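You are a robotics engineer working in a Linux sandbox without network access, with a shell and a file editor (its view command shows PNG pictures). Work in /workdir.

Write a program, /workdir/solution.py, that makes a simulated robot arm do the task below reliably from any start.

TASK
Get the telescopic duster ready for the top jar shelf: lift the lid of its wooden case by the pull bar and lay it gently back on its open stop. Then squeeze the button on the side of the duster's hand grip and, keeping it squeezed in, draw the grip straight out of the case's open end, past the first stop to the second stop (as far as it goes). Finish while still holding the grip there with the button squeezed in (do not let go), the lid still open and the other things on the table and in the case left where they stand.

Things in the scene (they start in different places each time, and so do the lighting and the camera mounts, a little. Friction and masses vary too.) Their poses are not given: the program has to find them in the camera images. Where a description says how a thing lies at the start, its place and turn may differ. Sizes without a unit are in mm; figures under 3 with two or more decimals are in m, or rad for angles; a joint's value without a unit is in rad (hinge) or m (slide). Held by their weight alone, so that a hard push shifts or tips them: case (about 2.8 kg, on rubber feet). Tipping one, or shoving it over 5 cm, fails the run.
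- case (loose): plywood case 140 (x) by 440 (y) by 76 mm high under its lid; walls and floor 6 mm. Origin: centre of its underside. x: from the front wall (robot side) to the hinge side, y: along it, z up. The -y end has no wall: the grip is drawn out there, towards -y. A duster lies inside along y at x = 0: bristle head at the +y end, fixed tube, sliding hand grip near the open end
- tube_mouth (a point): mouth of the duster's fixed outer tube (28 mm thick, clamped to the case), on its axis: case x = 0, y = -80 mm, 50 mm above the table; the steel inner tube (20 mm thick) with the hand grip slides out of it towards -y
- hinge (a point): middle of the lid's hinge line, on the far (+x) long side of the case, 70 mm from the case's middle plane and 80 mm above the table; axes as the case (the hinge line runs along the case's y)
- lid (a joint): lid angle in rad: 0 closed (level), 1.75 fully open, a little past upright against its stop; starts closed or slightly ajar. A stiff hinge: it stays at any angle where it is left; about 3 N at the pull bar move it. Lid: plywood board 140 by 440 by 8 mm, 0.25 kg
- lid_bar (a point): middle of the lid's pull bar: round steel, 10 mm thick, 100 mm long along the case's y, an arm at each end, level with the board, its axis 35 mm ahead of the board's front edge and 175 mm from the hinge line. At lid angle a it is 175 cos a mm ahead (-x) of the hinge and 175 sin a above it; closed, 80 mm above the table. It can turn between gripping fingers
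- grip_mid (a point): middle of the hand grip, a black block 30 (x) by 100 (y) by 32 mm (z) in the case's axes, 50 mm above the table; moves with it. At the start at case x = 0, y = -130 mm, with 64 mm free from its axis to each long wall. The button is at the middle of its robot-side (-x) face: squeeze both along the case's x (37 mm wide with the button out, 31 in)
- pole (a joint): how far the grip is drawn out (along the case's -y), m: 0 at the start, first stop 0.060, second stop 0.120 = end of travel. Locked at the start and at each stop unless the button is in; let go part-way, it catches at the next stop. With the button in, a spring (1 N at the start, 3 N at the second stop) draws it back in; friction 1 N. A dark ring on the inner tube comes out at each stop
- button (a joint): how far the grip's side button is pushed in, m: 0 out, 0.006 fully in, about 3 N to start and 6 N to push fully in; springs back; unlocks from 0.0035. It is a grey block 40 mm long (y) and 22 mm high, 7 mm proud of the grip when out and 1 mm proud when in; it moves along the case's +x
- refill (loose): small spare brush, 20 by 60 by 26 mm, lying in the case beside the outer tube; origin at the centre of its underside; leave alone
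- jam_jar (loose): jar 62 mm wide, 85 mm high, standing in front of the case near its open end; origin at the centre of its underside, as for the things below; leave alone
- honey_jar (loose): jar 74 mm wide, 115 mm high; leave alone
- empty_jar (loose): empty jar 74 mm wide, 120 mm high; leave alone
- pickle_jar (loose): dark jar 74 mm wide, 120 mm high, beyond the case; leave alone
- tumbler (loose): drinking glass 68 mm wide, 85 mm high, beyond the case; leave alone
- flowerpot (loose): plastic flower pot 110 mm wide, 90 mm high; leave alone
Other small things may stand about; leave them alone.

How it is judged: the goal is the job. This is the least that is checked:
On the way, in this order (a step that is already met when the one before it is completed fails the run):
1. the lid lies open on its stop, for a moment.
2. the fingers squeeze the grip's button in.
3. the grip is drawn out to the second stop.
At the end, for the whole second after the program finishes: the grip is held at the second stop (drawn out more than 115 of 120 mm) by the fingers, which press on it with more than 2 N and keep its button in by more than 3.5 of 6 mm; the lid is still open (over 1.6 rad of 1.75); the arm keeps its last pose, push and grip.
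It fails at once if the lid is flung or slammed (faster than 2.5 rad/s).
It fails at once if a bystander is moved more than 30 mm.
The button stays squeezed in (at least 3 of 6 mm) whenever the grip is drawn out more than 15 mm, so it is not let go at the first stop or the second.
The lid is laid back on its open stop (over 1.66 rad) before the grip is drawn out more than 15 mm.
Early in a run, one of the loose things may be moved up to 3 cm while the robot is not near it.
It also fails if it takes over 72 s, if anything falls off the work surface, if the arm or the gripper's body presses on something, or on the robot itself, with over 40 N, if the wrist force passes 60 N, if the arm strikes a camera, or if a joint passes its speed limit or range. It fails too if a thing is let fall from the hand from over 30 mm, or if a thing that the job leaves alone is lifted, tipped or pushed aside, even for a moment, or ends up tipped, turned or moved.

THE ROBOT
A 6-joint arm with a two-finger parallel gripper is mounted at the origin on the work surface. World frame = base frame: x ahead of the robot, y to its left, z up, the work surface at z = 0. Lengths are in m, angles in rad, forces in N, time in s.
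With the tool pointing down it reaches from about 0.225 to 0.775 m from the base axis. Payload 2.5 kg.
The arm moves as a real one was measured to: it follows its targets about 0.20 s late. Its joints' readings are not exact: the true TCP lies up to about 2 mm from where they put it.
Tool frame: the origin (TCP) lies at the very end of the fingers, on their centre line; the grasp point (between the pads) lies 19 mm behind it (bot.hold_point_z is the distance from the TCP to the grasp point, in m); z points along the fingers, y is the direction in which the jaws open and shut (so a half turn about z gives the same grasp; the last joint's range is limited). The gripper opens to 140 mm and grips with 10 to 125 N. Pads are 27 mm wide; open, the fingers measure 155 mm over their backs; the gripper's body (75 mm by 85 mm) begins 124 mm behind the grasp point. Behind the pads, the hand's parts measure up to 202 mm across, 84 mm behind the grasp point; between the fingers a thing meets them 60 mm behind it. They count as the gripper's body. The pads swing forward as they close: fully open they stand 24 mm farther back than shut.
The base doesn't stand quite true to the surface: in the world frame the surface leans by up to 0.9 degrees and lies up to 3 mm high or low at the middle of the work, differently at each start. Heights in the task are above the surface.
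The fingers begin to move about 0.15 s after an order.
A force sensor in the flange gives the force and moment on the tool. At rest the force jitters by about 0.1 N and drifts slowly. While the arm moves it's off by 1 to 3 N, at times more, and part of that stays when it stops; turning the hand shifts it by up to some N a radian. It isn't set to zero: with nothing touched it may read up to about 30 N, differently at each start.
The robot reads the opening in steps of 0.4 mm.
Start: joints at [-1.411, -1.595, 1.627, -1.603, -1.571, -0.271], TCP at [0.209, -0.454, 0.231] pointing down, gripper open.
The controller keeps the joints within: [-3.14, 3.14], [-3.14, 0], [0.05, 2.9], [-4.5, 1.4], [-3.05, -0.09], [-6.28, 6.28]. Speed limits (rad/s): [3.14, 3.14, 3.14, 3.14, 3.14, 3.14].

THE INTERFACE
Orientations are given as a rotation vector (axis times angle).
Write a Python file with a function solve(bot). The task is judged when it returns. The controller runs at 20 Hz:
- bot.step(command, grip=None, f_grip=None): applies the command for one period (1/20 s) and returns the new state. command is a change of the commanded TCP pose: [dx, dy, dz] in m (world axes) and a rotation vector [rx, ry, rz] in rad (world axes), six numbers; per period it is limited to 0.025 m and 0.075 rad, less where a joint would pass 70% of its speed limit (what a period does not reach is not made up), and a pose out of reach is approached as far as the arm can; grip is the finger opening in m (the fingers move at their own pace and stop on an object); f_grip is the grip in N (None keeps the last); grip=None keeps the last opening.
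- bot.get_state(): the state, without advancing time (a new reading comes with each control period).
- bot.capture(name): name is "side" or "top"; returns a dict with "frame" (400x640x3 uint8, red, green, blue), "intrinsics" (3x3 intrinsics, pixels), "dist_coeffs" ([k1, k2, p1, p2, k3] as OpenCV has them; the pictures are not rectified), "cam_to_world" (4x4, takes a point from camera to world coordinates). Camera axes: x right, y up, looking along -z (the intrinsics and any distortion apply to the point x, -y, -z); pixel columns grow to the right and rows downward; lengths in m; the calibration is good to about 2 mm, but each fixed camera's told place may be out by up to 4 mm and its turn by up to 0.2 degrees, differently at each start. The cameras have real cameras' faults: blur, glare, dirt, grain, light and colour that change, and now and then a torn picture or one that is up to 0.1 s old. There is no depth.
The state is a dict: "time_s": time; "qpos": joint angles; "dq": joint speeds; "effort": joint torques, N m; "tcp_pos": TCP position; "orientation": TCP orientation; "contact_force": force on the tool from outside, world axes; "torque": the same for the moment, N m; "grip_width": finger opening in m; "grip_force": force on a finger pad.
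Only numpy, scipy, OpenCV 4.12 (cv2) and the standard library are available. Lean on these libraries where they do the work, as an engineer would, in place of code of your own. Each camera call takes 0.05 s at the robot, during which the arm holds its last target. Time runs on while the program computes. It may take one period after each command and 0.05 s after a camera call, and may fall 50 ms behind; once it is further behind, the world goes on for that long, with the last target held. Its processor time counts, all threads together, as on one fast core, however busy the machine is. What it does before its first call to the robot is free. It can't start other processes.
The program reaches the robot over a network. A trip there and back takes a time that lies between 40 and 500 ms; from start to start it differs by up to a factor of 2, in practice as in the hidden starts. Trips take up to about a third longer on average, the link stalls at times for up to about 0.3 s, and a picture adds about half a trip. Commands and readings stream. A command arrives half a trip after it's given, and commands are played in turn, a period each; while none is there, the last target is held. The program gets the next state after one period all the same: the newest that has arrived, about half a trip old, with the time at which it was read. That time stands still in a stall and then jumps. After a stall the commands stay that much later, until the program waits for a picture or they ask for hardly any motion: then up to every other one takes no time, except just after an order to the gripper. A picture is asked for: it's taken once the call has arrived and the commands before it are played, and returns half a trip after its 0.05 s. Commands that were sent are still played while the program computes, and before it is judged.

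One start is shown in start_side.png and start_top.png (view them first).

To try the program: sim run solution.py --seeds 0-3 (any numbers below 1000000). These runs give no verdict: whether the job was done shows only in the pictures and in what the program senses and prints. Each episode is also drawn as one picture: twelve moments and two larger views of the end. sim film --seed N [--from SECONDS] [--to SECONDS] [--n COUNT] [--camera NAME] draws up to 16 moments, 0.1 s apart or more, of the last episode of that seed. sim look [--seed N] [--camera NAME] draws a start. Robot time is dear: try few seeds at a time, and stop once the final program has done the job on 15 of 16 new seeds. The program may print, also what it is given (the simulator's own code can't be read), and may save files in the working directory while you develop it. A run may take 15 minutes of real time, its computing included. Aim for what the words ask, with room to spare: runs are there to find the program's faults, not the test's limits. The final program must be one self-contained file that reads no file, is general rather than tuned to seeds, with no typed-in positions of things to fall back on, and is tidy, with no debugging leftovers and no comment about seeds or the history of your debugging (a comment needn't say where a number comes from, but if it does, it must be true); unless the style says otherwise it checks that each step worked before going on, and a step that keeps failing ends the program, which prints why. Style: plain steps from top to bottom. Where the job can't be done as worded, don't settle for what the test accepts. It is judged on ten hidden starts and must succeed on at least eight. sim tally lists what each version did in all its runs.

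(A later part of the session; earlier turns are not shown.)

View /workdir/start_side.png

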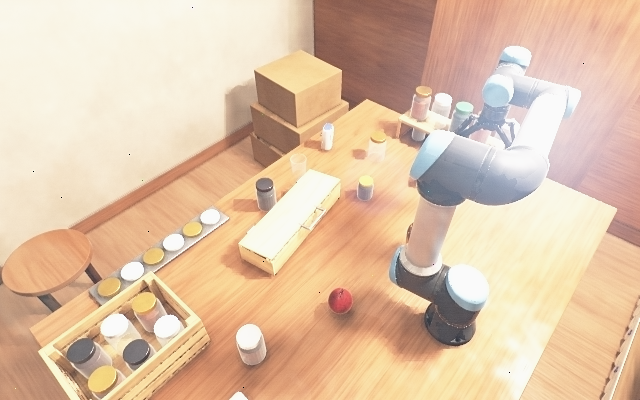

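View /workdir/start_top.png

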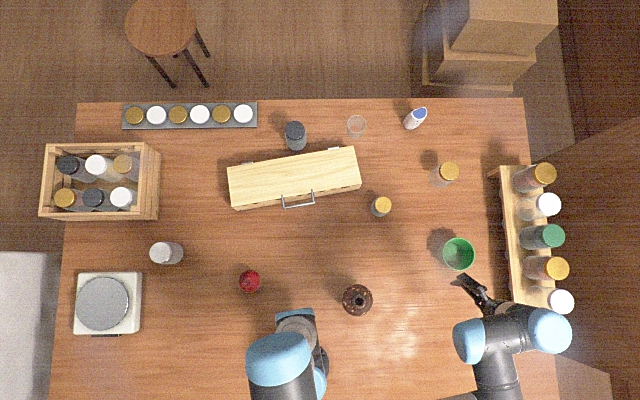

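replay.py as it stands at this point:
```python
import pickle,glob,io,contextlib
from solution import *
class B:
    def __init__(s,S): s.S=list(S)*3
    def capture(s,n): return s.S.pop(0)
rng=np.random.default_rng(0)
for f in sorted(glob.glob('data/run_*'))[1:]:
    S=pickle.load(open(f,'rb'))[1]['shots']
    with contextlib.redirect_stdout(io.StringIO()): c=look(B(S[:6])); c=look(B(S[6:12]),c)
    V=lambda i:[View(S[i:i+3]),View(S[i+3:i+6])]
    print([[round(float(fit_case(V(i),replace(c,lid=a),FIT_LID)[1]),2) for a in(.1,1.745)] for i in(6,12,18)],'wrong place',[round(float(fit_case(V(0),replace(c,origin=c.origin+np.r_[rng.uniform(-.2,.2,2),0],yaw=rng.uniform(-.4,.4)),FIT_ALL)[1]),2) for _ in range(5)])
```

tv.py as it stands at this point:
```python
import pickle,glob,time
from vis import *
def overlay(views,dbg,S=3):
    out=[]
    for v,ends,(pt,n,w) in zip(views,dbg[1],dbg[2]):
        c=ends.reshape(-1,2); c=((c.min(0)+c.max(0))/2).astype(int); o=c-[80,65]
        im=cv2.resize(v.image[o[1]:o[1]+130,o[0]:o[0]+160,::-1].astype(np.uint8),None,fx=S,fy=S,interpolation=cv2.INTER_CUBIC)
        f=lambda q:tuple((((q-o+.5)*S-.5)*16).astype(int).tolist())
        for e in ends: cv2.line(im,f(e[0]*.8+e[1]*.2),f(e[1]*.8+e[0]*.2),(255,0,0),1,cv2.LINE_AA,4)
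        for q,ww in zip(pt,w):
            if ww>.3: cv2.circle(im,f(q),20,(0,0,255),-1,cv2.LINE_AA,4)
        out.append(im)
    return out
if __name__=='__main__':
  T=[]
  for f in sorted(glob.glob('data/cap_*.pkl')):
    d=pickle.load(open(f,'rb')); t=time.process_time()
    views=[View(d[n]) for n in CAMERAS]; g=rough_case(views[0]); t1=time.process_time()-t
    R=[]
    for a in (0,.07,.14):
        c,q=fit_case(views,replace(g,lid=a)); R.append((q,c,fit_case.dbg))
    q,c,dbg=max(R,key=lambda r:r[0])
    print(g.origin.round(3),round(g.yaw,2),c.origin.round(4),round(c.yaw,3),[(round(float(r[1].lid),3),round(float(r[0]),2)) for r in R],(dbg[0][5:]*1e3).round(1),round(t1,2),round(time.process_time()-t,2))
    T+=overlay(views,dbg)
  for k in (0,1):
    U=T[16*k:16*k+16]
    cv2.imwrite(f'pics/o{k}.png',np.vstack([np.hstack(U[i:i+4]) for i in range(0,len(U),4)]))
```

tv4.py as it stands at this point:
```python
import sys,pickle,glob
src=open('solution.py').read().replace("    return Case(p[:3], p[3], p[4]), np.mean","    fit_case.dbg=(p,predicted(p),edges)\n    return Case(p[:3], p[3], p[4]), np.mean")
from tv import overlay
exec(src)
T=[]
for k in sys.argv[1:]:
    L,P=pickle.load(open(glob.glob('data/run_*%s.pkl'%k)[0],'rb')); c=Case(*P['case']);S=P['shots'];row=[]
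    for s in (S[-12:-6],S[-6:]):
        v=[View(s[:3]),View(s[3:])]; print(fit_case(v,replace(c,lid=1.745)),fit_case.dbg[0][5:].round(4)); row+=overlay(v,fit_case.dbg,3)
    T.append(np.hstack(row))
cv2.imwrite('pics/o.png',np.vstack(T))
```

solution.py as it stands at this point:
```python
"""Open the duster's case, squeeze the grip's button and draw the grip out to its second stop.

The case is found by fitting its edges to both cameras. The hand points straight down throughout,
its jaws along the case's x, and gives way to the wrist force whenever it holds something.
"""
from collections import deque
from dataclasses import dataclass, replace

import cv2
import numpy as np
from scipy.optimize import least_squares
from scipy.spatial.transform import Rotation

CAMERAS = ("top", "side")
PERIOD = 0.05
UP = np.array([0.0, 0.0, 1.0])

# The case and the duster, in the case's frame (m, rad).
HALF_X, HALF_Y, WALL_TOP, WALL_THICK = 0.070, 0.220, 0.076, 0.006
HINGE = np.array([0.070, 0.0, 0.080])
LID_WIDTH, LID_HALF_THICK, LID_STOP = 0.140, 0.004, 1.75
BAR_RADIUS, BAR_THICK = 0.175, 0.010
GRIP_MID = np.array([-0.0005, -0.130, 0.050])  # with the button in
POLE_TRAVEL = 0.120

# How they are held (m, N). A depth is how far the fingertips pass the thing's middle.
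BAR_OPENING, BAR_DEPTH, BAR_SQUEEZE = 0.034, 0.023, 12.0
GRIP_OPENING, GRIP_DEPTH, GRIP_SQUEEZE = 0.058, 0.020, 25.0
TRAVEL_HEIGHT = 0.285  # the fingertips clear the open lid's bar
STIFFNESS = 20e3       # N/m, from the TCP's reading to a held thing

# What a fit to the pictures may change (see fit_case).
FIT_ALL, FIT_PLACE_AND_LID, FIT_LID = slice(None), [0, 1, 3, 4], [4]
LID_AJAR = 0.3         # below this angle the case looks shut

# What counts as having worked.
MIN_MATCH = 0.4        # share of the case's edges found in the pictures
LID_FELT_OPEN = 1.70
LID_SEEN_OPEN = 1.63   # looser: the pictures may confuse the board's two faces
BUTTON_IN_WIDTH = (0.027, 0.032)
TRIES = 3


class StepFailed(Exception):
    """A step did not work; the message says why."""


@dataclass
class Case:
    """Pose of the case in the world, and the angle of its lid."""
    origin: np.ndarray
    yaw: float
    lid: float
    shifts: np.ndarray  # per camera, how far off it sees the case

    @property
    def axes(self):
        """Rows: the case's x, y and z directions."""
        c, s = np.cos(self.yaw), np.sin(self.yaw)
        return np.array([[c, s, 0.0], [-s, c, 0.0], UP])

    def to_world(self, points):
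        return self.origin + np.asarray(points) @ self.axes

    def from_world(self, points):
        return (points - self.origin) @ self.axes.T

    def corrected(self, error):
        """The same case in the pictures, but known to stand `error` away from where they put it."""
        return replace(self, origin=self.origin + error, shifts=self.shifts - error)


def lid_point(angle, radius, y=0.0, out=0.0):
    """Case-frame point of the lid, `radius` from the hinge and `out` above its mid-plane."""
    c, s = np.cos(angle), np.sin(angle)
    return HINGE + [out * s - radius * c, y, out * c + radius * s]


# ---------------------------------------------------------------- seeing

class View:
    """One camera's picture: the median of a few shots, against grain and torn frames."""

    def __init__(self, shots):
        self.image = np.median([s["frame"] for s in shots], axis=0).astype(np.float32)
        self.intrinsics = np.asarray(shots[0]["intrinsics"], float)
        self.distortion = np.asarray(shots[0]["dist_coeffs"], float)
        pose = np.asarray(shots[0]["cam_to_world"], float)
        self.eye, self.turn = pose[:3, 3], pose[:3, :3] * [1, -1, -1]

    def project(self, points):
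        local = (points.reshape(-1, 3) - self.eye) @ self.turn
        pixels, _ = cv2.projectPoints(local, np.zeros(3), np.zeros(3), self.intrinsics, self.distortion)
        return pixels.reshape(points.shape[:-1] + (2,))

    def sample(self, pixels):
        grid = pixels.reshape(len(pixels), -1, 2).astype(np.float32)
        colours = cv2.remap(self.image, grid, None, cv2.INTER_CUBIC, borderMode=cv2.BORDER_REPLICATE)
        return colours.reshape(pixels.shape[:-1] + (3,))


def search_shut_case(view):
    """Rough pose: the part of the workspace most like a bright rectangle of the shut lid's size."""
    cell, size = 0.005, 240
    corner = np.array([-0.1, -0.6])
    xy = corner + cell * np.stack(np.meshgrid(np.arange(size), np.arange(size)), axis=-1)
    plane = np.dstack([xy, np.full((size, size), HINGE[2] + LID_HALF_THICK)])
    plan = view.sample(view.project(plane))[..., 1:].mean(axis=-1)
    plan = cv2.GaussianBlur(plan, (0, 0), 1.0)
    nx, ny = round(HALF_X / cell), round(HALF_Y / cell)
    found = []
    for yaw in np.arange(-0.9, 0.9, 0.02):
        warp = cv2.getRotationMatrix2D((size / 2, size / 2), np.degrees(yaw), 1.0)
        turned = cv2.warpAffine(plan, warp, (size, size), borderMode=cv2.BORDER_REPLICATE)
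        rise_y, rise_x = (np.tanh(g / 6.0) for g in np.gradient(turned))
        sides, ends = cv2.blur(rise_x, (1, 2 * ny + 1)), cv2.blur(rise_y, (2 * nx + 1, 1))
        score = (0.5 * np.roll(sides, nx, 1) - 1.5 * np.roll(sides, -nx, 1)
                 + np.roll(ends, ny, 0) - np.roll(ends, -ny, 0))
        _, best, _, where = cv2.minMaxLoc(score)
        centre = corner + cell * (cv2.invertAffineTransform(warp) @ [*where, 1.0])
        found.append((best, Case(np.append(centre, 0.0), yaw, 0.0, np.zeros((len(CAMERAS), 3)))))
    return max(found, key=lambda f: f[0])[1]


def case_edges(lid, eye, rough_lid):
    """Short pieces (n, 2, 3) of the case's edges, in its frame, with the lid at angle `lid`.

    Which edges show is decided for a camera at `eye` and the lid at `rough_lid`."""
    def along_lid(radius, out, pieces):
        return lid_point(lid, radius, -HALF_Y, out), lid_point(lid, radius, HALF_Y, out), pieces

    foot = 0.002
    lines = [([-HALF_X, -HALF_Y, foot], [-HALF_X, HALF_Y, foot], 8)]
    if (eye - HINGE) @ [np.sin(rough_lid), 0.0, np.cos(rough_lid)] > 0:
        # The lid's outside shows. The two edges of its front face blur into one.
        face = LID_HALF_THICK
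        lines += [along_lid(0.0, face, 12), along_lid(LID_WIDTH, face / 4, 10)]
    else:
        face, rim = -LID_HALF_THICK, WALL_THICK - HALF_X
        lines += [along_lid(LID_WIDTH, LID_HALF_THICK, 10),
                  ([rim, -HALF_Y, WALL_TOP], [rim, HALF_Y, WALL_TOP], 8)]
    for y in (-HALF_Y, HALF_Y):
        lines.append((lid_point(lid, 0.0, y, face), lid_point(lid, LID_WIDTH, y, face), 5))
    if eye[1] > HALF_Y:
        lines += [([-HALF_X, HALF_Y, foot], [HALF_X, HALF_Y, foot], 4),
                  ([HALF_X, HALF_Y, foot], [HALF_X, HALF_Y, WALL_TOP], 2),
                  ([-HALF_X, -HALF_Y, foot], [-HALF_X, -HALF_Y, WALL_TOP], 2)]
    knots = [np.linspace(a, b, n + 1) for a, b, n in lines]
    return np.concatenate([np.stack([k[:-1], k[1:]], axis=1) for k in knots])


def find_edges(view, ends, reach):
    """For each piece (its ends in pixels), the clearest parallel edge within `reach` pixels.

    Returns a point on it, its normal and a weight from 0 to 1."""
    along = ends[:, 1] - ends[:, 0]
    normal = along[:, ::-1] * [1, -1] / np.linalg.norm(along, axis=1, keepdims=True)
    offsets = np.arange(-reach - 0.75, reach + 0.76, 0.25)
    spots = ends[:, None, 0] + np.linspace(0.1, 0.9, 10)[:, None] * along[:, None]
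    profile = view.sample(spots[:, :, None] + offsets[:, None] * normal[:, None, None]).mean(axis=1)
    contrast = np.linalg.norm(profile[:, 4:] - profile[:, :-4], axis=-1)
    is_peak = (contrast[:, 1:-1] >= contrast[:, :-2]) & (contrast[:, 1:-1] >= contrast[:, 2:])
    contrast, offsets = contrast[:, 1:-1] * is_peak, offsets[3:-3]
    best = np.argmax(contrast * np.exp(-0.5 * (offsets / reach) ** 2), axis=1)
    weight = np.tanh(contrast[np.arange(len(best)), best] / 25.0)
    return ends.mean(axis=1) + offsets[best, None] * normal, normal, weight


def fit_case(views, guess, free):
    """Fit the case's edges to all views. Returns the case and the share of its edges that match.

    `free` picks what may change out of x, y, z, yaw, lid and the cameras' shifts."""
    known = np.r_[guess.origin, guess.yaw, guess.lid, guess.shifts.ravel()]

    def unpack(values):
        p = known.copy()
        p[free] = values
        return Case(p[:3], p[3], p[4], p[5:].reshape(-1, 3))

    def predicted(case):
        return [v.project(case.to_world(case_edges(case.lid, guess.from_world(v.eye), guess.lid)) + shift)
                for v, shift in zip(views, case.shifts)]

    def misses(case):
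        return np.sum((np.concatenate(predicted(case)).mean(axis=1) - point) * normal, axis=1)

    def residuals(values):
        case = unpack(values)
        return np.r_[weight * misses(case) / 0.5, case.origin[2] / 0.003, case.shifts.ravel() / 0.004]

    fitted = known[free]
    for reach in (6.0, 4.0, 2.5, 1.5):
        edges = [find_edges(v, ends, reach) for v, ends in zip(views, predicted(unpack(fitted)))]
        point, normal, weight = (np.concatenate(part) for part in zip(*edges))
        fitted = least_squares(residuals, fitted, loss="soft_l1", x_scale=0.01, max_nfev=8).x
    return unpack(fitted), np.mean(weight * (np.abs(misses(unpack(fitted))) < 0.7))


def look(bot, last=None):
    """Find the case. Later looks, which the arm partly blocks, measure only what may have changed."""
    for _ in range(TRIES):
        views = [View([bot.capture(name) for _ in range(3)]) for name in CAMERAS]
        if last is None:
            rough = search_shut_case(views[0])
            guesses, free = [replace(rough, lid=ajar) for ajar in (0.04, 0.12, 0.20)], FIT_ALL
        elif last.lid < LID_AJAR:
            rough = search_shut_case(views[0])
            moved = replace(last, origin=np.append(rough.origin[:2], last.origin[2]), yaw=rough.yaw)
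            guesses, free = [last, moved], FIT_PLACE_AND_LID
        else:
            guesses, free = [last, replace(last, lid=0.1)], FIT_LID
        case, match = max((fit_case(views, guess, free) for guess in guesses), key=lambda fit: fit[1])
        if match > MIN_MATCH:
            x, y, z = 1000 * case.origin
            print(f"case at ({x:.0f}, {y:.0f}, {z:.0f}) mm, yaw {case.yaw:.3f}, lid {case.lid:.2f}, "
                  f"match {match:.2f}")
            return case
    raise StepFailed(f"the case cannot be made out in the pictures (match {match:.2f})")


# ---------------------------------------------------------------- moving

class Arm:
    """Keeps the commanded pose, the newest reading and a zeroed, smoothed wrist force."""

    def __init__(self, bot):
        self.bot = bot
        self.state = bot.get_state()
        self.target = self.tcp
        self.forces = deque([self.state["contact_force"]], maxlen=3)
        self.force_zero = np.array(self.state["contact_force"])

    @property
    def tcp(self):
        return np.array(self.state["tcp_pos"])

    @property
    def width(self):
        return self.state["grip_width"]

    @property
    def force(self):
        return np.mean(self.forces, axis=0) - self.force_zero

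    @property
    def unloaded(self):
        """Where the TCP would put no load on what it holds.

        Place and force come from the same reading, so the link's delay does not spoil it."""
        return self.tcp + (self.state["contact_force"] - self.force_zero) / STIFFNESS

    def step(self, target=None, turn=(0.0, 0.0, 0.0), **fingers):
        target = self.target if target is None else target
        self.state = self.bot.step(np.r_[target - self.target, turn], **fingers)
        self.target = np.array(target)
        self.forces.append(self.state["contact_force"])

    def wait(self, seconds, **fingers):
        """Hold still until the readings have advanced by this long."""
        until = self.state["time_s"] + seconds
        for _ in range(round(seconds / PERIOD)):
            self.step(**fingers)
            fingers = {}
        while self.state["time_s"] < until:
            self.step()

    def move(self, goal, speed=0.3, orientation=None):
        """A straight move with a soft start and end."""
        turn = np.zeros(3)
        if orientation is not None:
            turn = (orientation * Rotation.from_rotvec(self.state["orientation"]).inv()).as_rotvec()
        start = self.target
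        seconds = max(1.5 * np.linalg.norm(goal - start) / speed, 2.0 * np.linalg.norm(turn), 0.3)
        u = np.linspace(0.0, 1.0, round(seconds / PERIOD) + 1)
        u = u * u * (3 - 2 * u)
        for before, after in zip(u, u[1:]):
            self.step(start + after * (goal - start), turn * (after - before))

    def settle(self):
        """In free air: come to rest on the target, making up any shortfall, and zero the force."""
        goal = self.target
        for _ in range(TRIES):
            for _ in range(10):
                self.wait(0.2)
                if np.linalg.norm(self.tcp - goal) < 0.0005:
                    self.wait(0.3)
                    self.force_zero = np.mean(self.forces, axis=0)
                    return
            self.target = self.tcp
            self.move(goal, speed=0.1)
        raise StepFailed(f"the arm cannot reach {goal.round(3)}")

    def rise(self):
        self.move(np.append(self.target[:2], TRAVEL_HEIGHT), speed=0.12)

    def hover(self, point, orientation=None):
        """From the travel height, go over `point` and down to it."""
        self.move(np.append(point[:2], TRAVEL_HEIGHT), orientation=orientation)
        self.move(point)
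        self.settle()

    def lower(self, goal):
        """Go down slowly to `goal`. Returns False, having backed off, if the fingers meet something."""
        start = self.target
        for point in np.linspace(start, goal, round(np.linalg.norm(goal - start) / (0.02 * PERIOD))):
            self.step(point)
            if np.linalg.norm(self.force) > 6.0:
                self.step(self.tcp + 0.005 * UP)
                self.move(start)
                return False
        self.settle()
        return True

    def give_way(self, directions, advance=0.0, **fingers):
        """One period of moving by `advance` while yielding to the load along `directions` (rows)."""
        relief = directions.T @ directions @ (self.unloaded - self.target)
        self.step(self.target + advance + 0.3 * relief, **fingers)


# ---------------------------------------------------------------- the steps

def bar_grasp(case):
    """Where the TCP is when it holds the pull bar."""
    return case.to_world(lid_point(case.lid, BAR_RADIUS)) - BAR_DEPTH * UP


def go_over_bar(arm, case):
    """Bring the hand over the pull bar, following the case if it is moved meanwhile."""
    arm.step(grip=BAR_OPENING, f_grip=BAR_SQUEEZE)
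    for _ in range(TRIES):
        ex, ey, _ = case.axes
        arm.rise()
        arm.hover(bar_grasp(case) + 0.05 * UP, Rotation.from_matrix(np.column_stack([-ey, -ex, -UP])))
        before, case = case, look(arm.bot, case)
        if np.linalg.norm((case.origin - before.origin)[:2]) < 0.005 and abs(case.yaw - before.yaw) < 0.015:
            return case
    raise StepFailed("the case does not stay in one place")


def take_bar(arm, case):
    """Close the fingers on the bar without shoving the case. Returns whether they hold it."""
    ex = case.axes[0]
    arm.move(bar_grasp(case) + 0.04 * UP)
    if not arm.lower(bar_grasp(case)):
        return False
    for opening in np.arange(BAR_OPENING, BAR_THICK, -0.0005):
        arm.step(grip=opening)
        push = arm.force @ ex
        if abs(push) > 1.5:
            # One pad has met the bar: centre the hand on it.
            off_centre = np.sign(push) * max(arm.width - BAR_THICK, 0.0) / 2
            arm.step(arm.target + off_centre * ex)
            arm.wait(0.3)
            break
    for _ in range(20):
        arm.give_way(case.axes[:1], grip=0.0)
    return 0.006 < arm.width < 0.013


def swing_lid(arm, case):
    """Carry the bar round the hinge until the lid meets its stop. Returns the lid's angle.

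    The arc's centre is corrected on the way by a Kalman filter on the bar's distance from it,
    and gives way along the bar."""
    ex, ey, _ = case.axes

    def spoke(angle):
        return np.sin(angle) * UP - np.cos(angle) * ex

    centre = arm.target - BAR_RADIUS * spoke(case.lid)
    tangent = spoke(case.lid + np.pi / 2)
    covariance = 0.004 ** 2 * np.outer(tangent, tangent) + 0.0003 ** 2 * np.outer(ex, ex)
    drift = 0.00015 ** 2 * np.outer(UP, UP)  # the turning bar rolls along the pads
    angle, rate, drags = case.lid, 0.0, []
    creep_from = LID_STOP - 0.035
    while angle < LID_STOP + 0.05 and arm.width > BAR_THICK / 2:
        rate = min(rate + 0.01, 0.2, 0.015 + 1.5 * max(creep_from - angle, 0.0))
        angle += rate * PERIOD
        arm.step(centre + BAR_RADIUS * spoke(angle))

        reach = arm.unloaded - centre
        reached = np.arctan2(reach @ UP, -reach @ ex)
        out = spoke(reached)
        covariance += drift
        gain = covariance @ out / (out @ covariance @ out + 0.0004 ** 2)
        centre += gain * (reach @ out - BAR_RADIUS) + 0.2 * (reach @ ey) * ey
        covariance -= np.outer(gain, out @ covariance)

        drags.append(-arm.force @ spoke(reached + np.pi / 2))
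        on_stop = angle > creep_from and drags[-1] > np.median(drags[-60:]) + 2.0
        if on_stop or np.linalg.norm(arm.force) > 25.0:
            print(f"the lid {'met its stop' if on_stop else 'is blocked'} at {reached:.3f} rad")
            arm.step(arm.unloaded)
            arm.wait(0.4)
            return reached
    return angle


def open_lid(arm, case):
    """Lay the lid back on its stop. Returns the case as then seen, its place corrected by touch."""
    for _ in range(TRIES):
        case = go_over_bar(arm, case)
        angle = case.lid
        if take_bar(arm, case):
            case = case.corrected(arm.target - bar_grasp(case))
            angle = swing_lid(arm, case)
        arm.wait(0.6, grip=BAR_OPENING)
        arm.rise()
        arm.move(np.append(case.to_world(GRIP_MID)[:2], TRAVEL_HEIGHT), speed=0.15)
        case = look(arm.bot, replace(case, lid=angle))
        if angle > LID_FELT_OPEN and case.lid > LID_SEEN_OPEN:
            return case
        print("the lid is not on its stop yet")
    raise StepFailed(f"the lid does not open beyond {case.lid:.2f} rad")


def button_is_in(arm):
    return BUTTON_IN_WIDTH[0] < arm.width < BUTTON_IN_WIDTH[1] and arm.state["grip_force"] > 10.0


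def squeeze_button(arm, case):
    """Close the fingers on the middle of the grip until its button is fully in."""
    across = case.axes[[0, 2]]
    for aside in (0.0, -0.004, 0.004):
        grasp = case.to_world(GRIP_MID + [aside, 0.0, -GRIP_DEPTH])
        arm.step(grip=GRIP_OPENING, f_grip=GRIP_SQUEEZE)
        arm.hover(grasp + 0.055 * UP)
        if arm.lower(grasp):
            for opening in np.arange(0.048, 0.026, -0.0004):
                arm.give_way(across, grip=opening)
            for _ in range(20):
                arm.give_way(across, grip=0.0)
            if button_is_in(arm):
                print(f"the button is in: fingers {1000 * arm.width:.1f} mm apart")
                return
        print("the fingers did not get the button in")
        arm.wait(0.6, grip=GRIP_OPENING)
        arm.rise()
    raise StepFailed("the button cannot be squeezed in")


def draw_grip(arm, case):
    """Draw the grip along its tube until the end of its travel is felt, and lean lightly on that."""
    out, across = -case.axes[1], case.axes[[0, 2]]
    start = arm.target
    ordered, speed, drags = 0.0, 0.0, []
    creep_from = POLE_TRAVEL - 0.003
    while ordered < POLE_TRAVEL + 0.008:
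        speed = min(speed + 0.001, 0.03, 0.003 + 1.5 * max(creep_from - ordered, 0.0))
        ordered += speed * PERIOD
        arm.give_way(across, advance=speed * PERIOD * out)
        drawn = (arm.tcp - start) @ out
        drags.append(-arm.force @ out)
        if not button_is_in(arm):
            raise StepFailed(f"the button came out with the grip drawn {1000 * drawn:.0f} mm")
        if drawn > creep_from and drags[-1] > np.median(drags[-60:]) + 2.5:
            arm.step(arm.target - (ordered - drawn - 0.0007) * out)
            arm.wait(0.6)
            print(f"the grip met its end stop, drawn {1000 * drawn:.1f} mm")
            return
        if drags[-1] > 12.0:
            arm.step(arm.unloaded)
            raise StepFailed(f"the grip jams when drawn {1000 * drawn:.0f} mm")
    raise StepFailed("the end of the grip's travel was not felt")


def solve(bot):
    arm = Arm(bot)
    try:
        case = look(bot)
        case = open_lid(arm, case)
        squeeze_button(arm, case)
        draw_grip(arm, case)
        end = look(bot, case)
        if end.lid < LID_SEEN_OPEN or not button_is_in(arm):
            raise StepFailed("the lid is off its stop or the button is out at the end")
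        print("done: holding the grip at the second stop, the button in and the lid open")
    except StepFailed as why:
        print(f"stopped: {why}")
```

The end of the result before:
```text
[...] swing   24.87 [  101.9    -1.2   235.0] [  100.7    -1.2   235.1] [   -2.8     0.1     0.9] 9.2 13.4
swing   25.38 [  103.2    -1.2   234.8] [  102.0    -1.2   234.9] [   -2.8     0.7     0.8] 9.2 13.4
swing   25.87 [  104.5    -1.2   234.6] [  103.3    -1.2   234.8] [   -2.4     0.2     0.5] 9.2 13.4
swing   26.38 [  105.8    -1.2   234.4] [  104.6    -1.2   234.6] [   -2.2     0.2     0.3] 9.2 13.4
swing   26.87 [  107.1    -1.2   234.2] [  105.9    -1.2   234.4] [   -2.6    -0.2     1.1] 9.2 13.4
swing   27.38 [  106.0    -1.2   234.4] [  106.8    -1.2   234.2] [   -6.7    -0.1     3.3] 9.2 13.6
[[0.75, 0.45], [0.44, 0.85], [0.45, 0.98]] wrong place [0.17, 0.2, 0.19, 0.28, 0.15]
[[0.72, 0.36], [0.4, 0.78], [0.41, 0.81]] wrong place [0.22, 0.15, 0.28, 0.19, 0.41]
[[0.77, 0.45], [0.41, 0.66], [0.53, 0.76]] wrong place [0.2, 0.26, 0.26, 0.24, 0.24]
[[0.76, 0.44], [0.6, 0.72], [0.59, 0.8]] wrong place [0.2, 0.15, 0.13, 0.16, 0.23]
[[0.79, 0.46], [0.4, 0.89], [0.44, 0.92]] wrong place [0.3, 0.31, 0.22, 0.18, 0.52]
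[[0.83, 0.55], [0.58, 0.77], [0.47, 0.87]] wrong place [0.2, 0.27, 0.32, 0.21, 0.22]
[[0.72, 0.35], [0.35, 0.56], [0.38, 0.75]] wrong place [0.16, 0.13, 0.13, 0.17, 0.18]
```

```bash
cd /workdir; python3 - <<'E'
s=open('/workdir/solution.py').read()
def rep(a,b):
    global s
    assert s.count(a)==1,a
    s=s.replace(a,b)
a=s.index("    Which edges show is decided"); b=s.index("    knots = [")
s=s[:a]+'''    Which edges count is decided for a camera at `eye` and the lid at `rough_lid`:
    once the lid is up, only its own."""
    def along_lid(radius, out, pieces):
        return lid_point(lid, radius, -HALF_Y, out), lid_point(lid, radius, HALF_Y, out), pieces

    if (eye - HINGE) @ [np.sin(rough_lid), 0.0, np.cos(rough_lid)] > 0:
        # The lid's outside shows. The two edges of its front face blur into one.
        face = LID_HALF_THICK
        lines = [along_lid(0.0, face, 12), along_lid(LID_WIDTH, face / 4, 10)]
    else:
        face = -LID_HALF_THICK
        lines = [along_lid(LID_WIDTH, LID_HALF_THICK, 10)]
    for y in (-HALF_Y, HALF_Y):
        lines.append((lid_point(lid, 0.0, y, face), lid_point(lid, LID_WIDTH, y, face), 5))
    if rough_lid < LID_AJAR:
        foot = 0.002
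        lines.append(([-HALF_X, -HALF_Y, foot], [-HALF_X, HALF_Y, foot], 8))
        if eye[1] > HALF_Y:
            lines += [([-HALF_X, HALF_Y, foot], [HALF_X, HALF_Y, foot], 4),
                      ([HALF_X, HALF_Y, foot], [HALF_X, HALF_Y, WALL_TOP], 2),
                      ([-HALF_X, -HALF_Y, foot], [-HALF_X, -HALF_Y, WALL_TOP], 2)]
'''+s[b:]
rep("[last, replace(last, lid=0.1)], FIT_LID","[last], FIT_LID")
rep("LID_AJAR = 0.3 ","LID_AJAR = 0.45")
rep("(0.04, 0.12, 0.20)","(0.04, 0.12, 0.20, 0.28)")
open('/workdir/solution.py','w').write(s)
E
sed -i 's/for a in(.1,1.745)/for a in(1.745,)/' replay.py; python3 replay.py
```

```text
[[0.18], [0.9], [1.0]] wrong place [0.17, 0.19, 0.2, 0.29, 0.17]
[[0.15], [0.81], [0.71]] wrong place [0.22, 0.15, 0.28, 0.19, 0.41]
[[0.25], [0.7], [0.74]] wrong place [0.2, 0.26, 0.26, 0.24, 0.24]
[[0.25], [0.73], [0.86]] wrong place [0.23, 0.21, 0.14, 0.17, 0.22]
[[0.3], [0.88], [0.92]] wrong place [0.3, 0.31, 0.22, 0.18, 0.52]
[[0.4], [0.66], [0.91]] wrong place [0.2, 0.27, 0.32, 0.21, 0.22]
[[0.2], [0.65], [0.79]] wrong place [0.16, 0.13, 0.13, 0.17, 0.18]
```

```bash
cd /workdir; sed -i 's/MIN_MATCH = 0.4 /MIN_MATCH = 0.45/; s/^HALF_X, HALF_Y, WALL_TOP, WALL_THICK = .*/HALF_X, HALF_Y, WALL_TOP = 0.070, 0.220, 0.076/' solution.py; grep -n "WALL_THICK\|MIN_MATCH" solution.py; sed -n 1,42p solution.py; sim run solution.py --seeds 200-207 | grep -v drawn, | sed 's/peaks (.*limit)//' | grep -v printed
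```

```text
37:MIN_MATCH = 0.45       # share of the case's edges found in the pictures
214:        if match > MIN_MATCH:
"""Open the duster's case, squeeze the grip's button and draw the grip out to its second stop.

The case is found by fitting its edges to both cameras. The hand points straight down throughout,
its jaws along the case's x, and gives way to the wrist force whenever it holds something.
"""
from collections import deque
from dataclasses import dataclass, replace

import cv2
import numpy as np
from scipy.optimize import least_squares
from scipy.spatial.transform import Rotation

CAMERAS = ("top", "side")
PERIOD = 0.05
UP = np.array([0.0, 0.0, 1.0])

# The case and the duster, in the case's frame (m, rad).
HALF_X, HALF_Y, WALL_TOP = 0.070, 0.220, 0.076
HINGE = np.array([0.070, 0.0, 0.080])
LID_WIDTH, LID_HALF_THICK, LID_STOP = 0.140, 0.004, 1.75
BAR_RADIUS, BAR_THICK = 0.175, 0.010
GRIP_MID = np.array([-0.0005, -0.130, 0.050])  # with the button in
POLE_TRAVEL = 0.120

# How they are held (m, N). A depth is how far the fingertips pass the thing's middle.
BAR_OPENING, BAR_DEPTH, BAR_SQUEEZE = 0.034, 0.023, 12.0
GRIP_OPENING, GRIP_DEPTH, GRIP_SQUEEZE = 0.058, 0.020, 25.0
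TRAVEL_HEIGHT = 0.285  # the fingertips clear the open lid's bar
STIFFNESS = 20e3       # N/m, from the TCP's reading to a held thing

# What a fit to the pictures may change (see fit_case).
FIT_ALL, FIT_PLACE_AND_LID, FIT_LID = slice(None), [0, 1, 3, 4], [4]
LID_AJAR = 0.45        # below this angle the case looks shut

# What counts as having worked.
MIN_MATCH = 0.45       # share of the case's edges found in the pictures
LID_FELT_OPEN = 1.70
LID_SEEN_OPEN = 1.63   # looser: the pictures may confuse the board's two faces
BUTTON_IN_WIDTH = (0.027, 0.032)
TRIES = 3

seed 200: ran (50.18 s, 0.62 s of it while the program computed)
  : {'wrist_N': 10.42, 'joint_speed': 0.31}
    case at (472, 265, 2) mm, yaw 0.397, lid 0.18, match 0.97
    case at (472, 265, 2) mm, yaw 0.395, lid 0.18, match 0.81
    the lid met its stop at 1.736 rad
    case at (474, 266, 2) mm, yaw 0.395, lid 1.73, match 0.94
    the button is in: fingers 29.9 mm apart
    the grip met its end stop, drawn 120.3 mm
    case at (474, 266, 2) mm, yaw 0.395, lid 1.73, match 0.92
    done: holding the grip at the second stop, the button in and the lid open
seed 201: ran (50.65 s, 0.62 s of it while the program computed)
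  : {'wrist_N': 9.67, 'joint_speed': 0.33}
    case at (598, 13, -1) mm, yaw -0.148, lid 0.05, match 0.95
    case at (598, 13, -1) mm, yaw -0.147, lid 0.04, match 0.83
    the lid met its stop at 1.746 rad
    case at (595, 14, -1) mm, yaw -0.147, lid 1.74, match 0.76
    the button is in: fingers 29.9 mm apart
    the grip met its end stop, drawn 120.2 mm
    case at (595, 14, -1) mm, yaw -0.147, lid 1.74, match 0.91
    done: holding the grip at the second stop, the button in and the lid open
seed 202: ran (50.93 s, 0.6 s of it while the program computed)
  : {'wrist_N': 10.32, 'joint_speed': 0.33}
    case at (560, 111, -1) mm, yaw -0.094, lid 0.05, match 0.98
    case at (560, 111, -1) mm, yaw -0.094, lid 0.05, match 0.85
    the lid met its stop at 1.754 rad
    case at (558, 111, -1) mm, yaw -0.094, lid 1.75, match 0.86
    the button is in: fingers 30.3 mm apart
    the grip met its end stop, drawn 120.2 mm
    case at (558, 111, -1) mm, yaw -0.094, lid 1.75, match 0.92
    done: holding the grip at the second stop, the button in and the lid open
seed 203: ran (51.05 s, 0.54 s of it while the program computed)
  : {'wrist_N': 14.38, 'joint_speed': 0.26}
    case at (603, 127, 2) mm, yaw 0.250, lid 0.11, match 0.90
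    case at (603, 127, 2) mm, yaw 0.247, lid 0.10, match 0.79
    the lid met its stop at 1.747 rad
    case at (605, 127, 2) mm, yaw 0.247, lid 1.73, match 0.82
    the button is in: fingers 30.3 mm apart
    the grip met its end stop, drawn 120.3 mm
    case at (605, 127, 2) mm, yaw 0.247, lid 1.73, match 0.84
    done: holding the grip at the second stop, the button in and the lid open
seed 204: ran (50.83 s, 0.57 s of it while the program computed)
  : {'wrist_N': 10.43, 'joint_speed': 0.31}
    case at (578, 207, 0) mm, yaw 0.100, lid 0.13, match 0.95
    case at (578, 207, 0) mm, yaw 0.101, lid 0.14, match 0.82
    the lid met its stop at 1.747 rad
    case at (577, 207, 0) mm, yaw 0.101, lid 1.69, match 0.73
    the button is in: fingers 30.3 mm apart
    the grip met its end stop, drawn 120.2 mm
    case at (577, 207, 0) mm, yaw 0.101, lid 1.69, match 0.65
    done: holding the grip at the second stop, the button in and the lid open
seed 205: ran (49.23 s, 0.53 s of it while the program computed)
  : {'wrist_N': 10.78, 'joint_speed': 0.36}
    case at (539, -64, 0) mm, yaw -0.268, lid 0.16, match 0.89
    case at (538, -64, 0) mm, yaw -0.269, lid 0.17, match 0.81
    the lid met its stop at 1.744 rad
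    case at (539, -64, 0) mm, yaw -0.269, lid 1.69, match 0.45
    the button is in: fingers 29.9 mm apart
    the grip met its end stop, drawn 120.2 mm
    case at (539, -64, 0) mm, yaw -0.269, lid 1.69, match 0.56
    done: holding the grip at the second stop, the button in and the lid open
seed 206: ran (49.95 s, 0.63 s of it while the program computed)
  : {'wrist_N': 12.7, 'joint_speed': 0.33}
    case at (625, 73, 1) mm, yaw -0.246, lid 0.05, match 0.97
    case at (625, 73, 1) mm, yaw -0.245, lid 0.06, match 0.86
    the lid met its stop at 1.739 rad
    case at (626, 73, 1) mm, yaw -0.245, lid 1.73, match 0.80
    the button is in: fingers 29.9 mm apart
    the grip met its end stop, drawn 120.2 mm
    case at (626, 73, 1) mm, yaw -0.245, lid 1.73, match 0.84
    done: holding the grip at the second stop, the button in and the lid open
seed 207: ran (50.48 s, 0.64 s of it while the program computed)
  : {'wrist_N': 10.4, 'joint_speed': 0.35}
    case at (592, -24, 1) mm, yaw -0.342, lid 0.22, match 0.89
    case at (591, -24, 1) mm, yaw -0.342, lid 0.22, match 0.83
    the lid met its stop at 1.758 rad
    case at (594, -25, 1) mm, yaw -0.342, lid 1.71, match 0.47
    the button is in: fingers 30.3 mm apart
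    the grip met its end stop, drawn 120.2 mm
    case at (594, -25, 1) mm, yaw -0.342, lid 1.71, match 0.51
    done: holding the grip at the second stop, the button in and the lid open
8 run
```

```bash
cd /workdir; cat solution.py dev_tail.py > dev.py; sim run dev.py --seeds 205,207 | grep -E "pkl|ran"
cat > tv4.py <<'E'
import sys,pickle,glob
src=open('solution.py').read().replace("    return unpack(fitted), np","    fit_case.dbg=(0,predicted(unpack(fitted)),edges)\n    return unpack(fitted), np")
import cv2,numpy as np
exec(open('tv.py').read().split("if __name__")[0].replace("[80,65]","[90,80]").replace("+130","+160").replace("o[0]+160","o[0]+180"))
exec(src)
class B:
    def __init__(s,S): s.S=list(S)*3
    def capture(s,n): return s.S.pop(0)
T=[]
for f in sorted(glob.glob('data/run_*'))[-2:]:
    S=pickle.load(open(f,'rb'))[1]['shots']; c=look(B(S[:6])); c=look(B(S[6:12]),c)
    v=[View(S[12:15]),View(S[15:18])]; print(fit_case(v,replace(c,lid=1.745),FIT_LID)); T.append(np.hstack(overlay(v,fit_case.dbg,5)))
cv2.imwrite('pics/o.png',np.vstack(T))
E
python3 tv4.py
```

View /workdir/pics/o.png

```text
seed 205: ran (49.23 s, 0.53 s of it while the program computed)
    18169652.pkl {'take_': 7.8, 'swing': 7.4, 'squee': 10.0, 'draw_': 10.2} end [-0.   6.7  2.4]
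seed 207: ran (50.53 s, 0.69 s of it while the program computed)
    18169699.pkl {'take_': 7.9, 'swing': 8.0, 'squee': 11.1, 'draw_': 10.8} end [0.8 5.8 1.4]
case at (539, -64, 0) mm, yaw -0.268, lid 0.16, match 0.89
case at (538, -64, 0) mm, yaw -0.269, lid 0.17, match 0.81
(Case(origin=array([ 5.38486566e-01, -6.35749413e-02,  1.87058174e-04]), yaw=np.float64(-0.26867600202860875), lid=np.float64(1.6883865224524535), shifts=array([[ 6.30844087e-04,  1.17209055e-04,  3.79382561e-04],
       [-6.30843843e-04, -1.17209068e-04, -4.57867637e-05]])), np.float32(0.44990978))
case at (592, -24, 1) mm, yaw -0.342, lid 0.22, match 0.89
case at (591, -24, 1) mm, yaw -0.342, lid 0.22, match 0.83
(Case(origin=array([ 0.59149765, -0.0243809 ,  0.00142699]), yaw=np.float64(-0.3418503925930307), lid=np.float64(1.7070134208660557), shifts=array([[-0.00235256, -0.00315733,  0.00050435],
       [ 0.00235256,  0.00315733,  0.00200232]])), np.float32(0.4689149))
```

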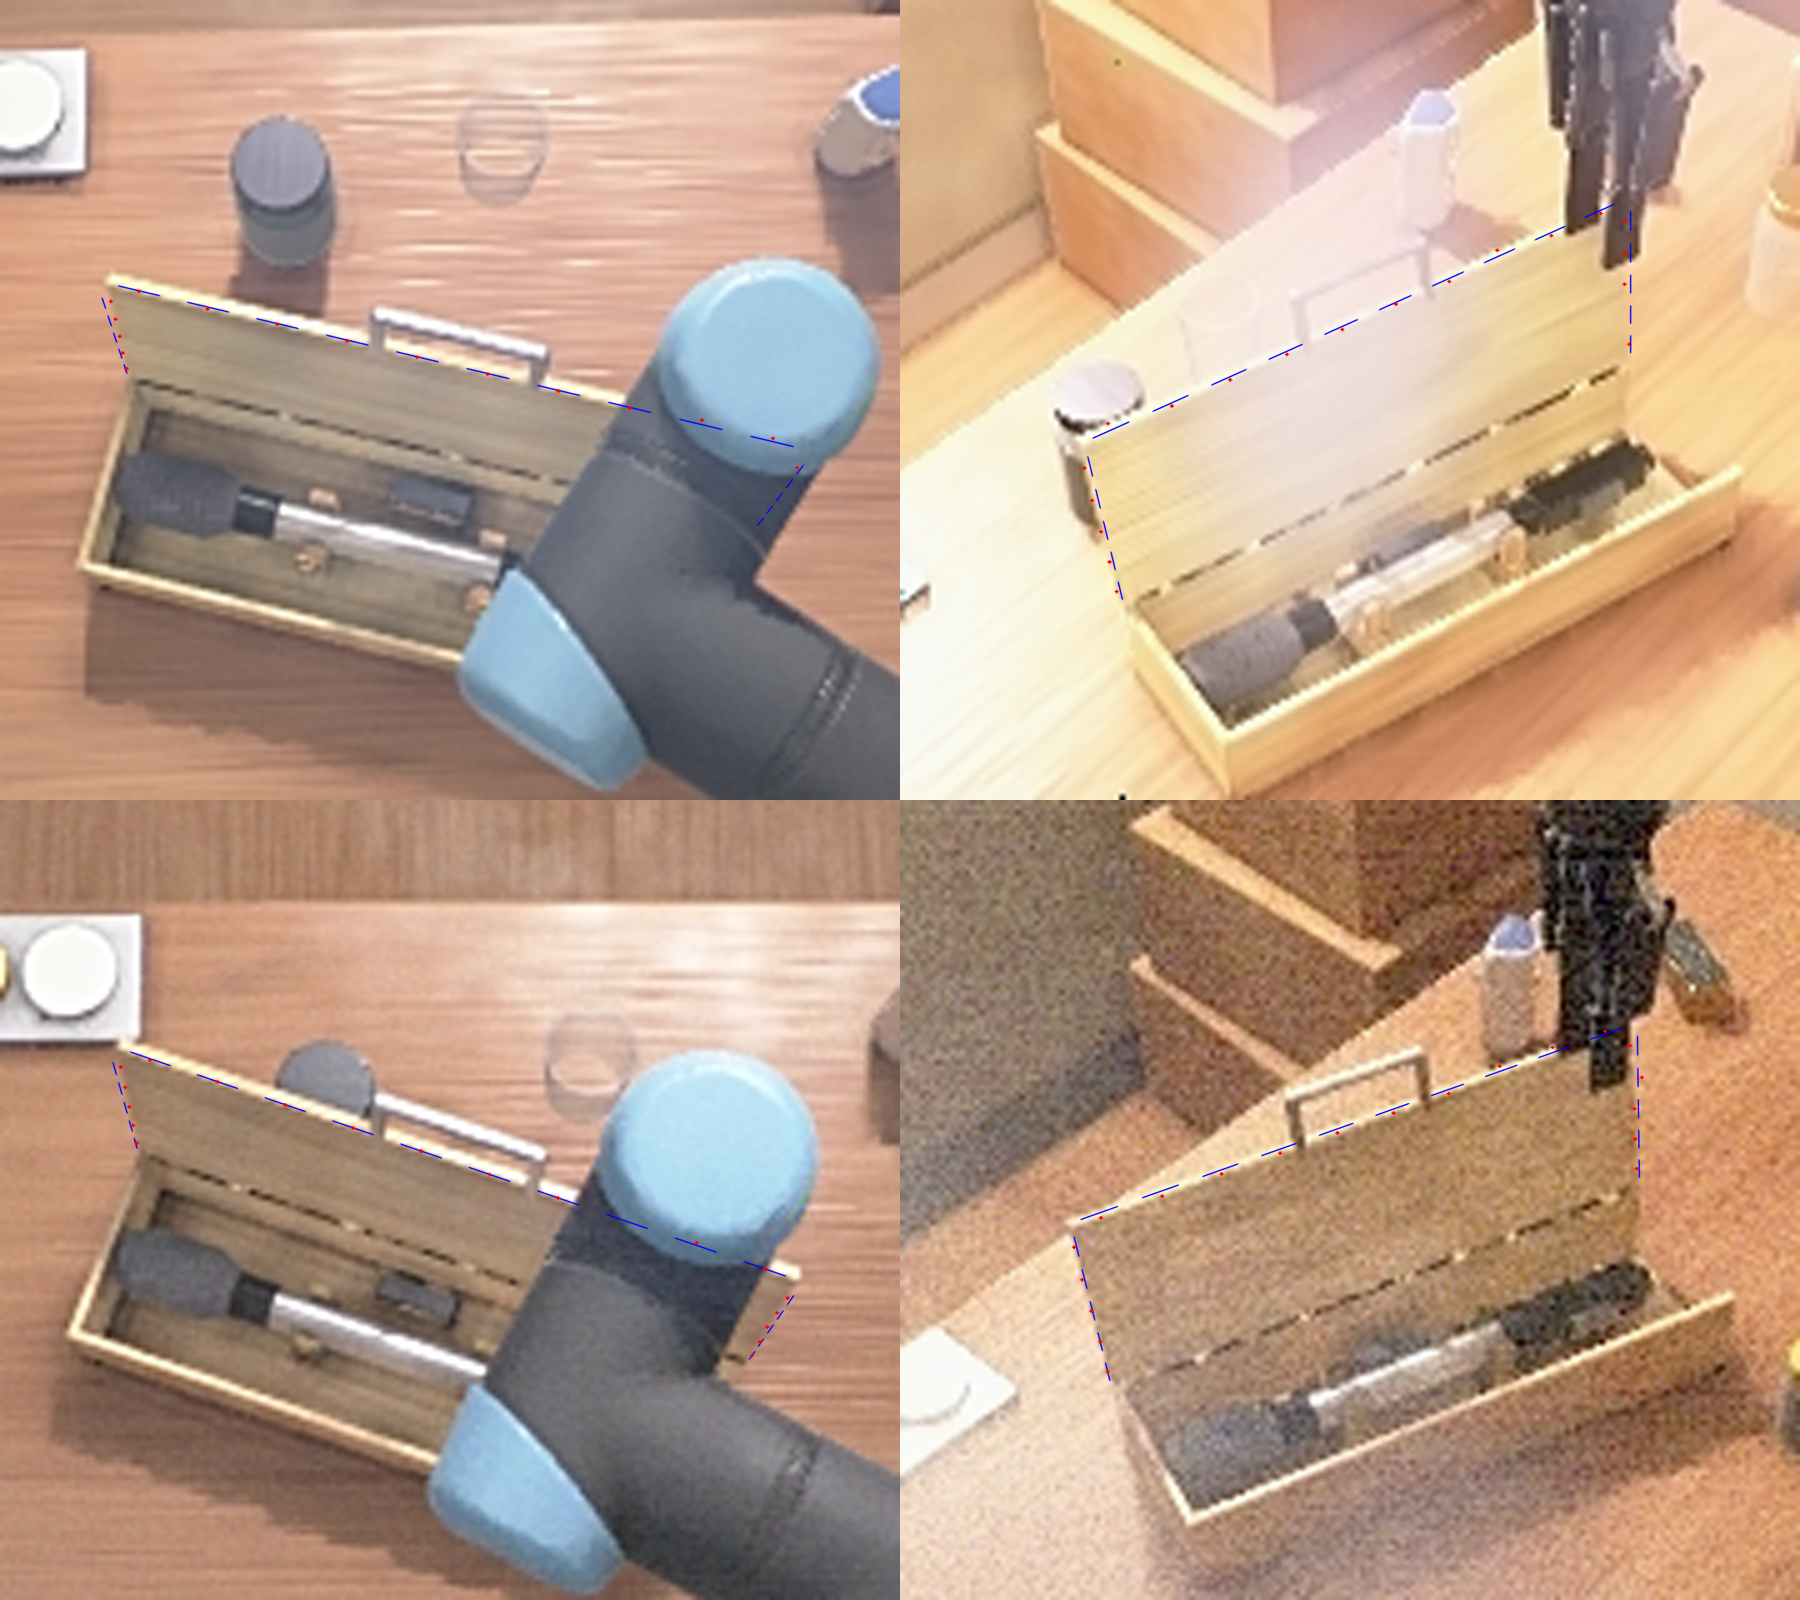

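```bash
cd /workdir; python3 - <<'E'
s=open('/workdir/solution.py').read()
def rep(a,b):
    global s
    assert s.count(a)==1,a
    s=s.replace(a,b)
a=s.index("def open_lid"); b=s.index("def button_is_in")
s=s[:a]+'''def open_lid(arm, case):
    """Lay the lid back on its stop. Returns the case, its place corrected by touch."""
    for _ in range(TRIES):
        case = go_over_bar(arm, case)
        if take_bar(arm, case):
            case = case.corrected(arm.target - bar_grasp(case))
            case = replace(case, lid=swing_lid(arm, case))
        on_stop = holds_bar(arm) and case.lid > LID_FELT_OPEN
        arm.wait(0.6, grip=BAR_OPENING)
        arm.rise()
        if on_stop:
            return case
        print("the lid is not on its stop yet")
        case = look(arm.bot, case)
    raise StepFailed(f"the lid does not open beyond {case.lid:.2f} rad")


'''+s[b:]
rep("    return 0.006 < arm.width < 0.013\n","    return holds_bar(arm)\n")
rep("and arm.width > BAR_THICK / 2:","and holds_bar(arm):")
rep("def take_bar(",'''def holds_bar(arm):
    return abs(arm.width - BAR_THICK) < 0.004


def take_bar(''')
open('/workdir/solution.py','w').write(s)
E
sim run solution.py --seeds 300-307 | grep -v drawn, | sed 's/peaks (.*limit)//' | grep -v printed
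```

```text
seed 300: ran (48.16 s, 0.67 s of it while the program computed)
  : {'wrist_N': 12.47, 'joint_speed': 0.36}
    case at (576, 132, 1) mm, yaw -0.309, lid 0.20, match 0.90
    case at (576, 132, 1) mm, yaw -0.309, lid 0.20, match 0.84
    the lid met its stop at 1.742 rad
    the button is in: fingers 29.9 mm apart
    the grip met its end stop, drawn 120.3 mm
    case at (578, 132, 1) mm, yaw -0.309, lid 1.74, match 0.97
    done: holding the grip at the second stop, the button in and the lid open
seed 301: ran (49.16 s, 0.58 s of it while the program computed)
  : {'wrist_N': 12.33, 'joint_speed': 0.24}
    case at (622, 156, -1) mm, yaw 0.545, lid 0.10, match 0.79
    case at (622, 156, -1) mm, yaw 0.547, lid 0.10, match 0.81
    the lid met its stop at 1.761 rad
    the button is in: fingers 29.9 mm apart
    the grip met its end stop, drawn 120.3 mm
    case at (623, 156, -1) mm, yaw 0.547, lid 1.76, match 0.91
    done: holding the grip at the second stop, the button in and the lid open
seed 302: ran (47.85 s, 0.6 s of it while the program computed)
  : {'wrist_N': 10.14, 'joint_speed': 0.33}
    case at (609, 75, -1) mm, yaw -0.160, lid 0.19, match 0.94
    case at (609, 75, -1) mm, yaw -0.160, lid 0.19, match 0.87
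    the lid met its stop at 1.738 rad
    the button is in: fingers 29.9 mm apart
    the grip met its end stop, drawn 120.3 mm
    case at (607, 75, -1) mm, yaw -0.160, lid 1.73, match 0.86
    done: holding the grip at the second stop, the button in and the lid open
seed 303: ran (48.32 s, 0.57 s of it while the program computed)
  : {'wrist_N': 9.55, 'joint_speed': 0.36}
    case at (628, 74, -1) mm, yaw -0.456, lid 0.17, match 0.95
    case at (628, 74, -1) mm, yaw -0.456, lid 0.18, match 0.82
    the lid met its stop at 1.749 rad
    the button is in: fingers 29.9 mm apart
    the grip met its end stop, drawn 120.2 mm
    case at (629, 74, -1) mm, yaw -0.456, lid 1.75, match 0.72
    done: holding the grip at the second stop, the button in and the lid open
seed 304: ran (48.62 s, 0.57 s of it while the program computed)
  : {'wrist_N': 12.12, 'joint_speed': 0.35}
    case at (532, 104, 3) mm, yaw -0.194, lid 0.17, match 0.95
    case at (532, 104, 3) mm, yaw -0.194, lid 0.18, match 0.85
    the lid met its stop at 1.755 rad
    the button is in: fingers 29.9 mm apart
    the grip met its end stop, drawn 120.3 mm
    case at (533, 104, 3) mm, yaw -0.194, lid 1.69, match 0.78
    done: holding the grip at the second stop, the button in and the lid open
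seed 305: ran (49.08 s, 0.6 s of it while the program computed)
  : {'wrist_N': 10.24, 'joint_speed': 0.31}
    case at (611, 10, -1) mm, yaw -0.072, lid 0.09, match 0.80
    case at (612, 9, -1) mm, yaw -0.072, lid 0.08, match 0.73
    the lid met its stop at 1.752 rad
    the button is in: fingers 29.9 mm apart
    the grip met its end stop, drawn 120.2 mm
    case at (612, 9, -1) mm, yaw -0.072, lid 1.75, match 0.93
    done: holding the grip at the second stop, the button in and the lid open
seed 306: ran (48.01 s, 0.6 s of it while the program computed)
  : {'wrist_N': 10.88, 'joint_speed': 0.26}
    case at (596, 147, 1) mm, yaw 0.317, lid 0.24, match 0.98
    case at (596, 147, 1) mm, yaw 0.316, lid 0.24, match 0.86
    the lid met its stop at 1.746 rad
    the button is in: fingers 30.3 mm apart
    the grip met its end stop, drawn 120.2 mm
    case at (595, 146, 1) mm, yaw 0.316, lid 1.69, match 0.70
    done: holding the grip at the second stop, the button in and the lid open
seed 307: ran (49.56 s, 0.58 s of it while the program computed)
  : {'wrist_N': 10.47, 'joint_speed': 0.26}
    case at (577, 176, -1) mm, yaw 0.402, lid 0.04, match 0.91
    case at (578, 176, -1) mm, yaw 0.402, lid 0.05, match 0.79
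    the lid met its stop at 1.757 rad
    the button is in: fingers 30.3 mm apart
    the grip met its end stop, drawn 120.2 mm
    case at (573, 174, -1) mm, yaw 0.402, lid 1.75, match 0.90
    done: holding the grip at the second stop, the button in and the lid open
8 run
```

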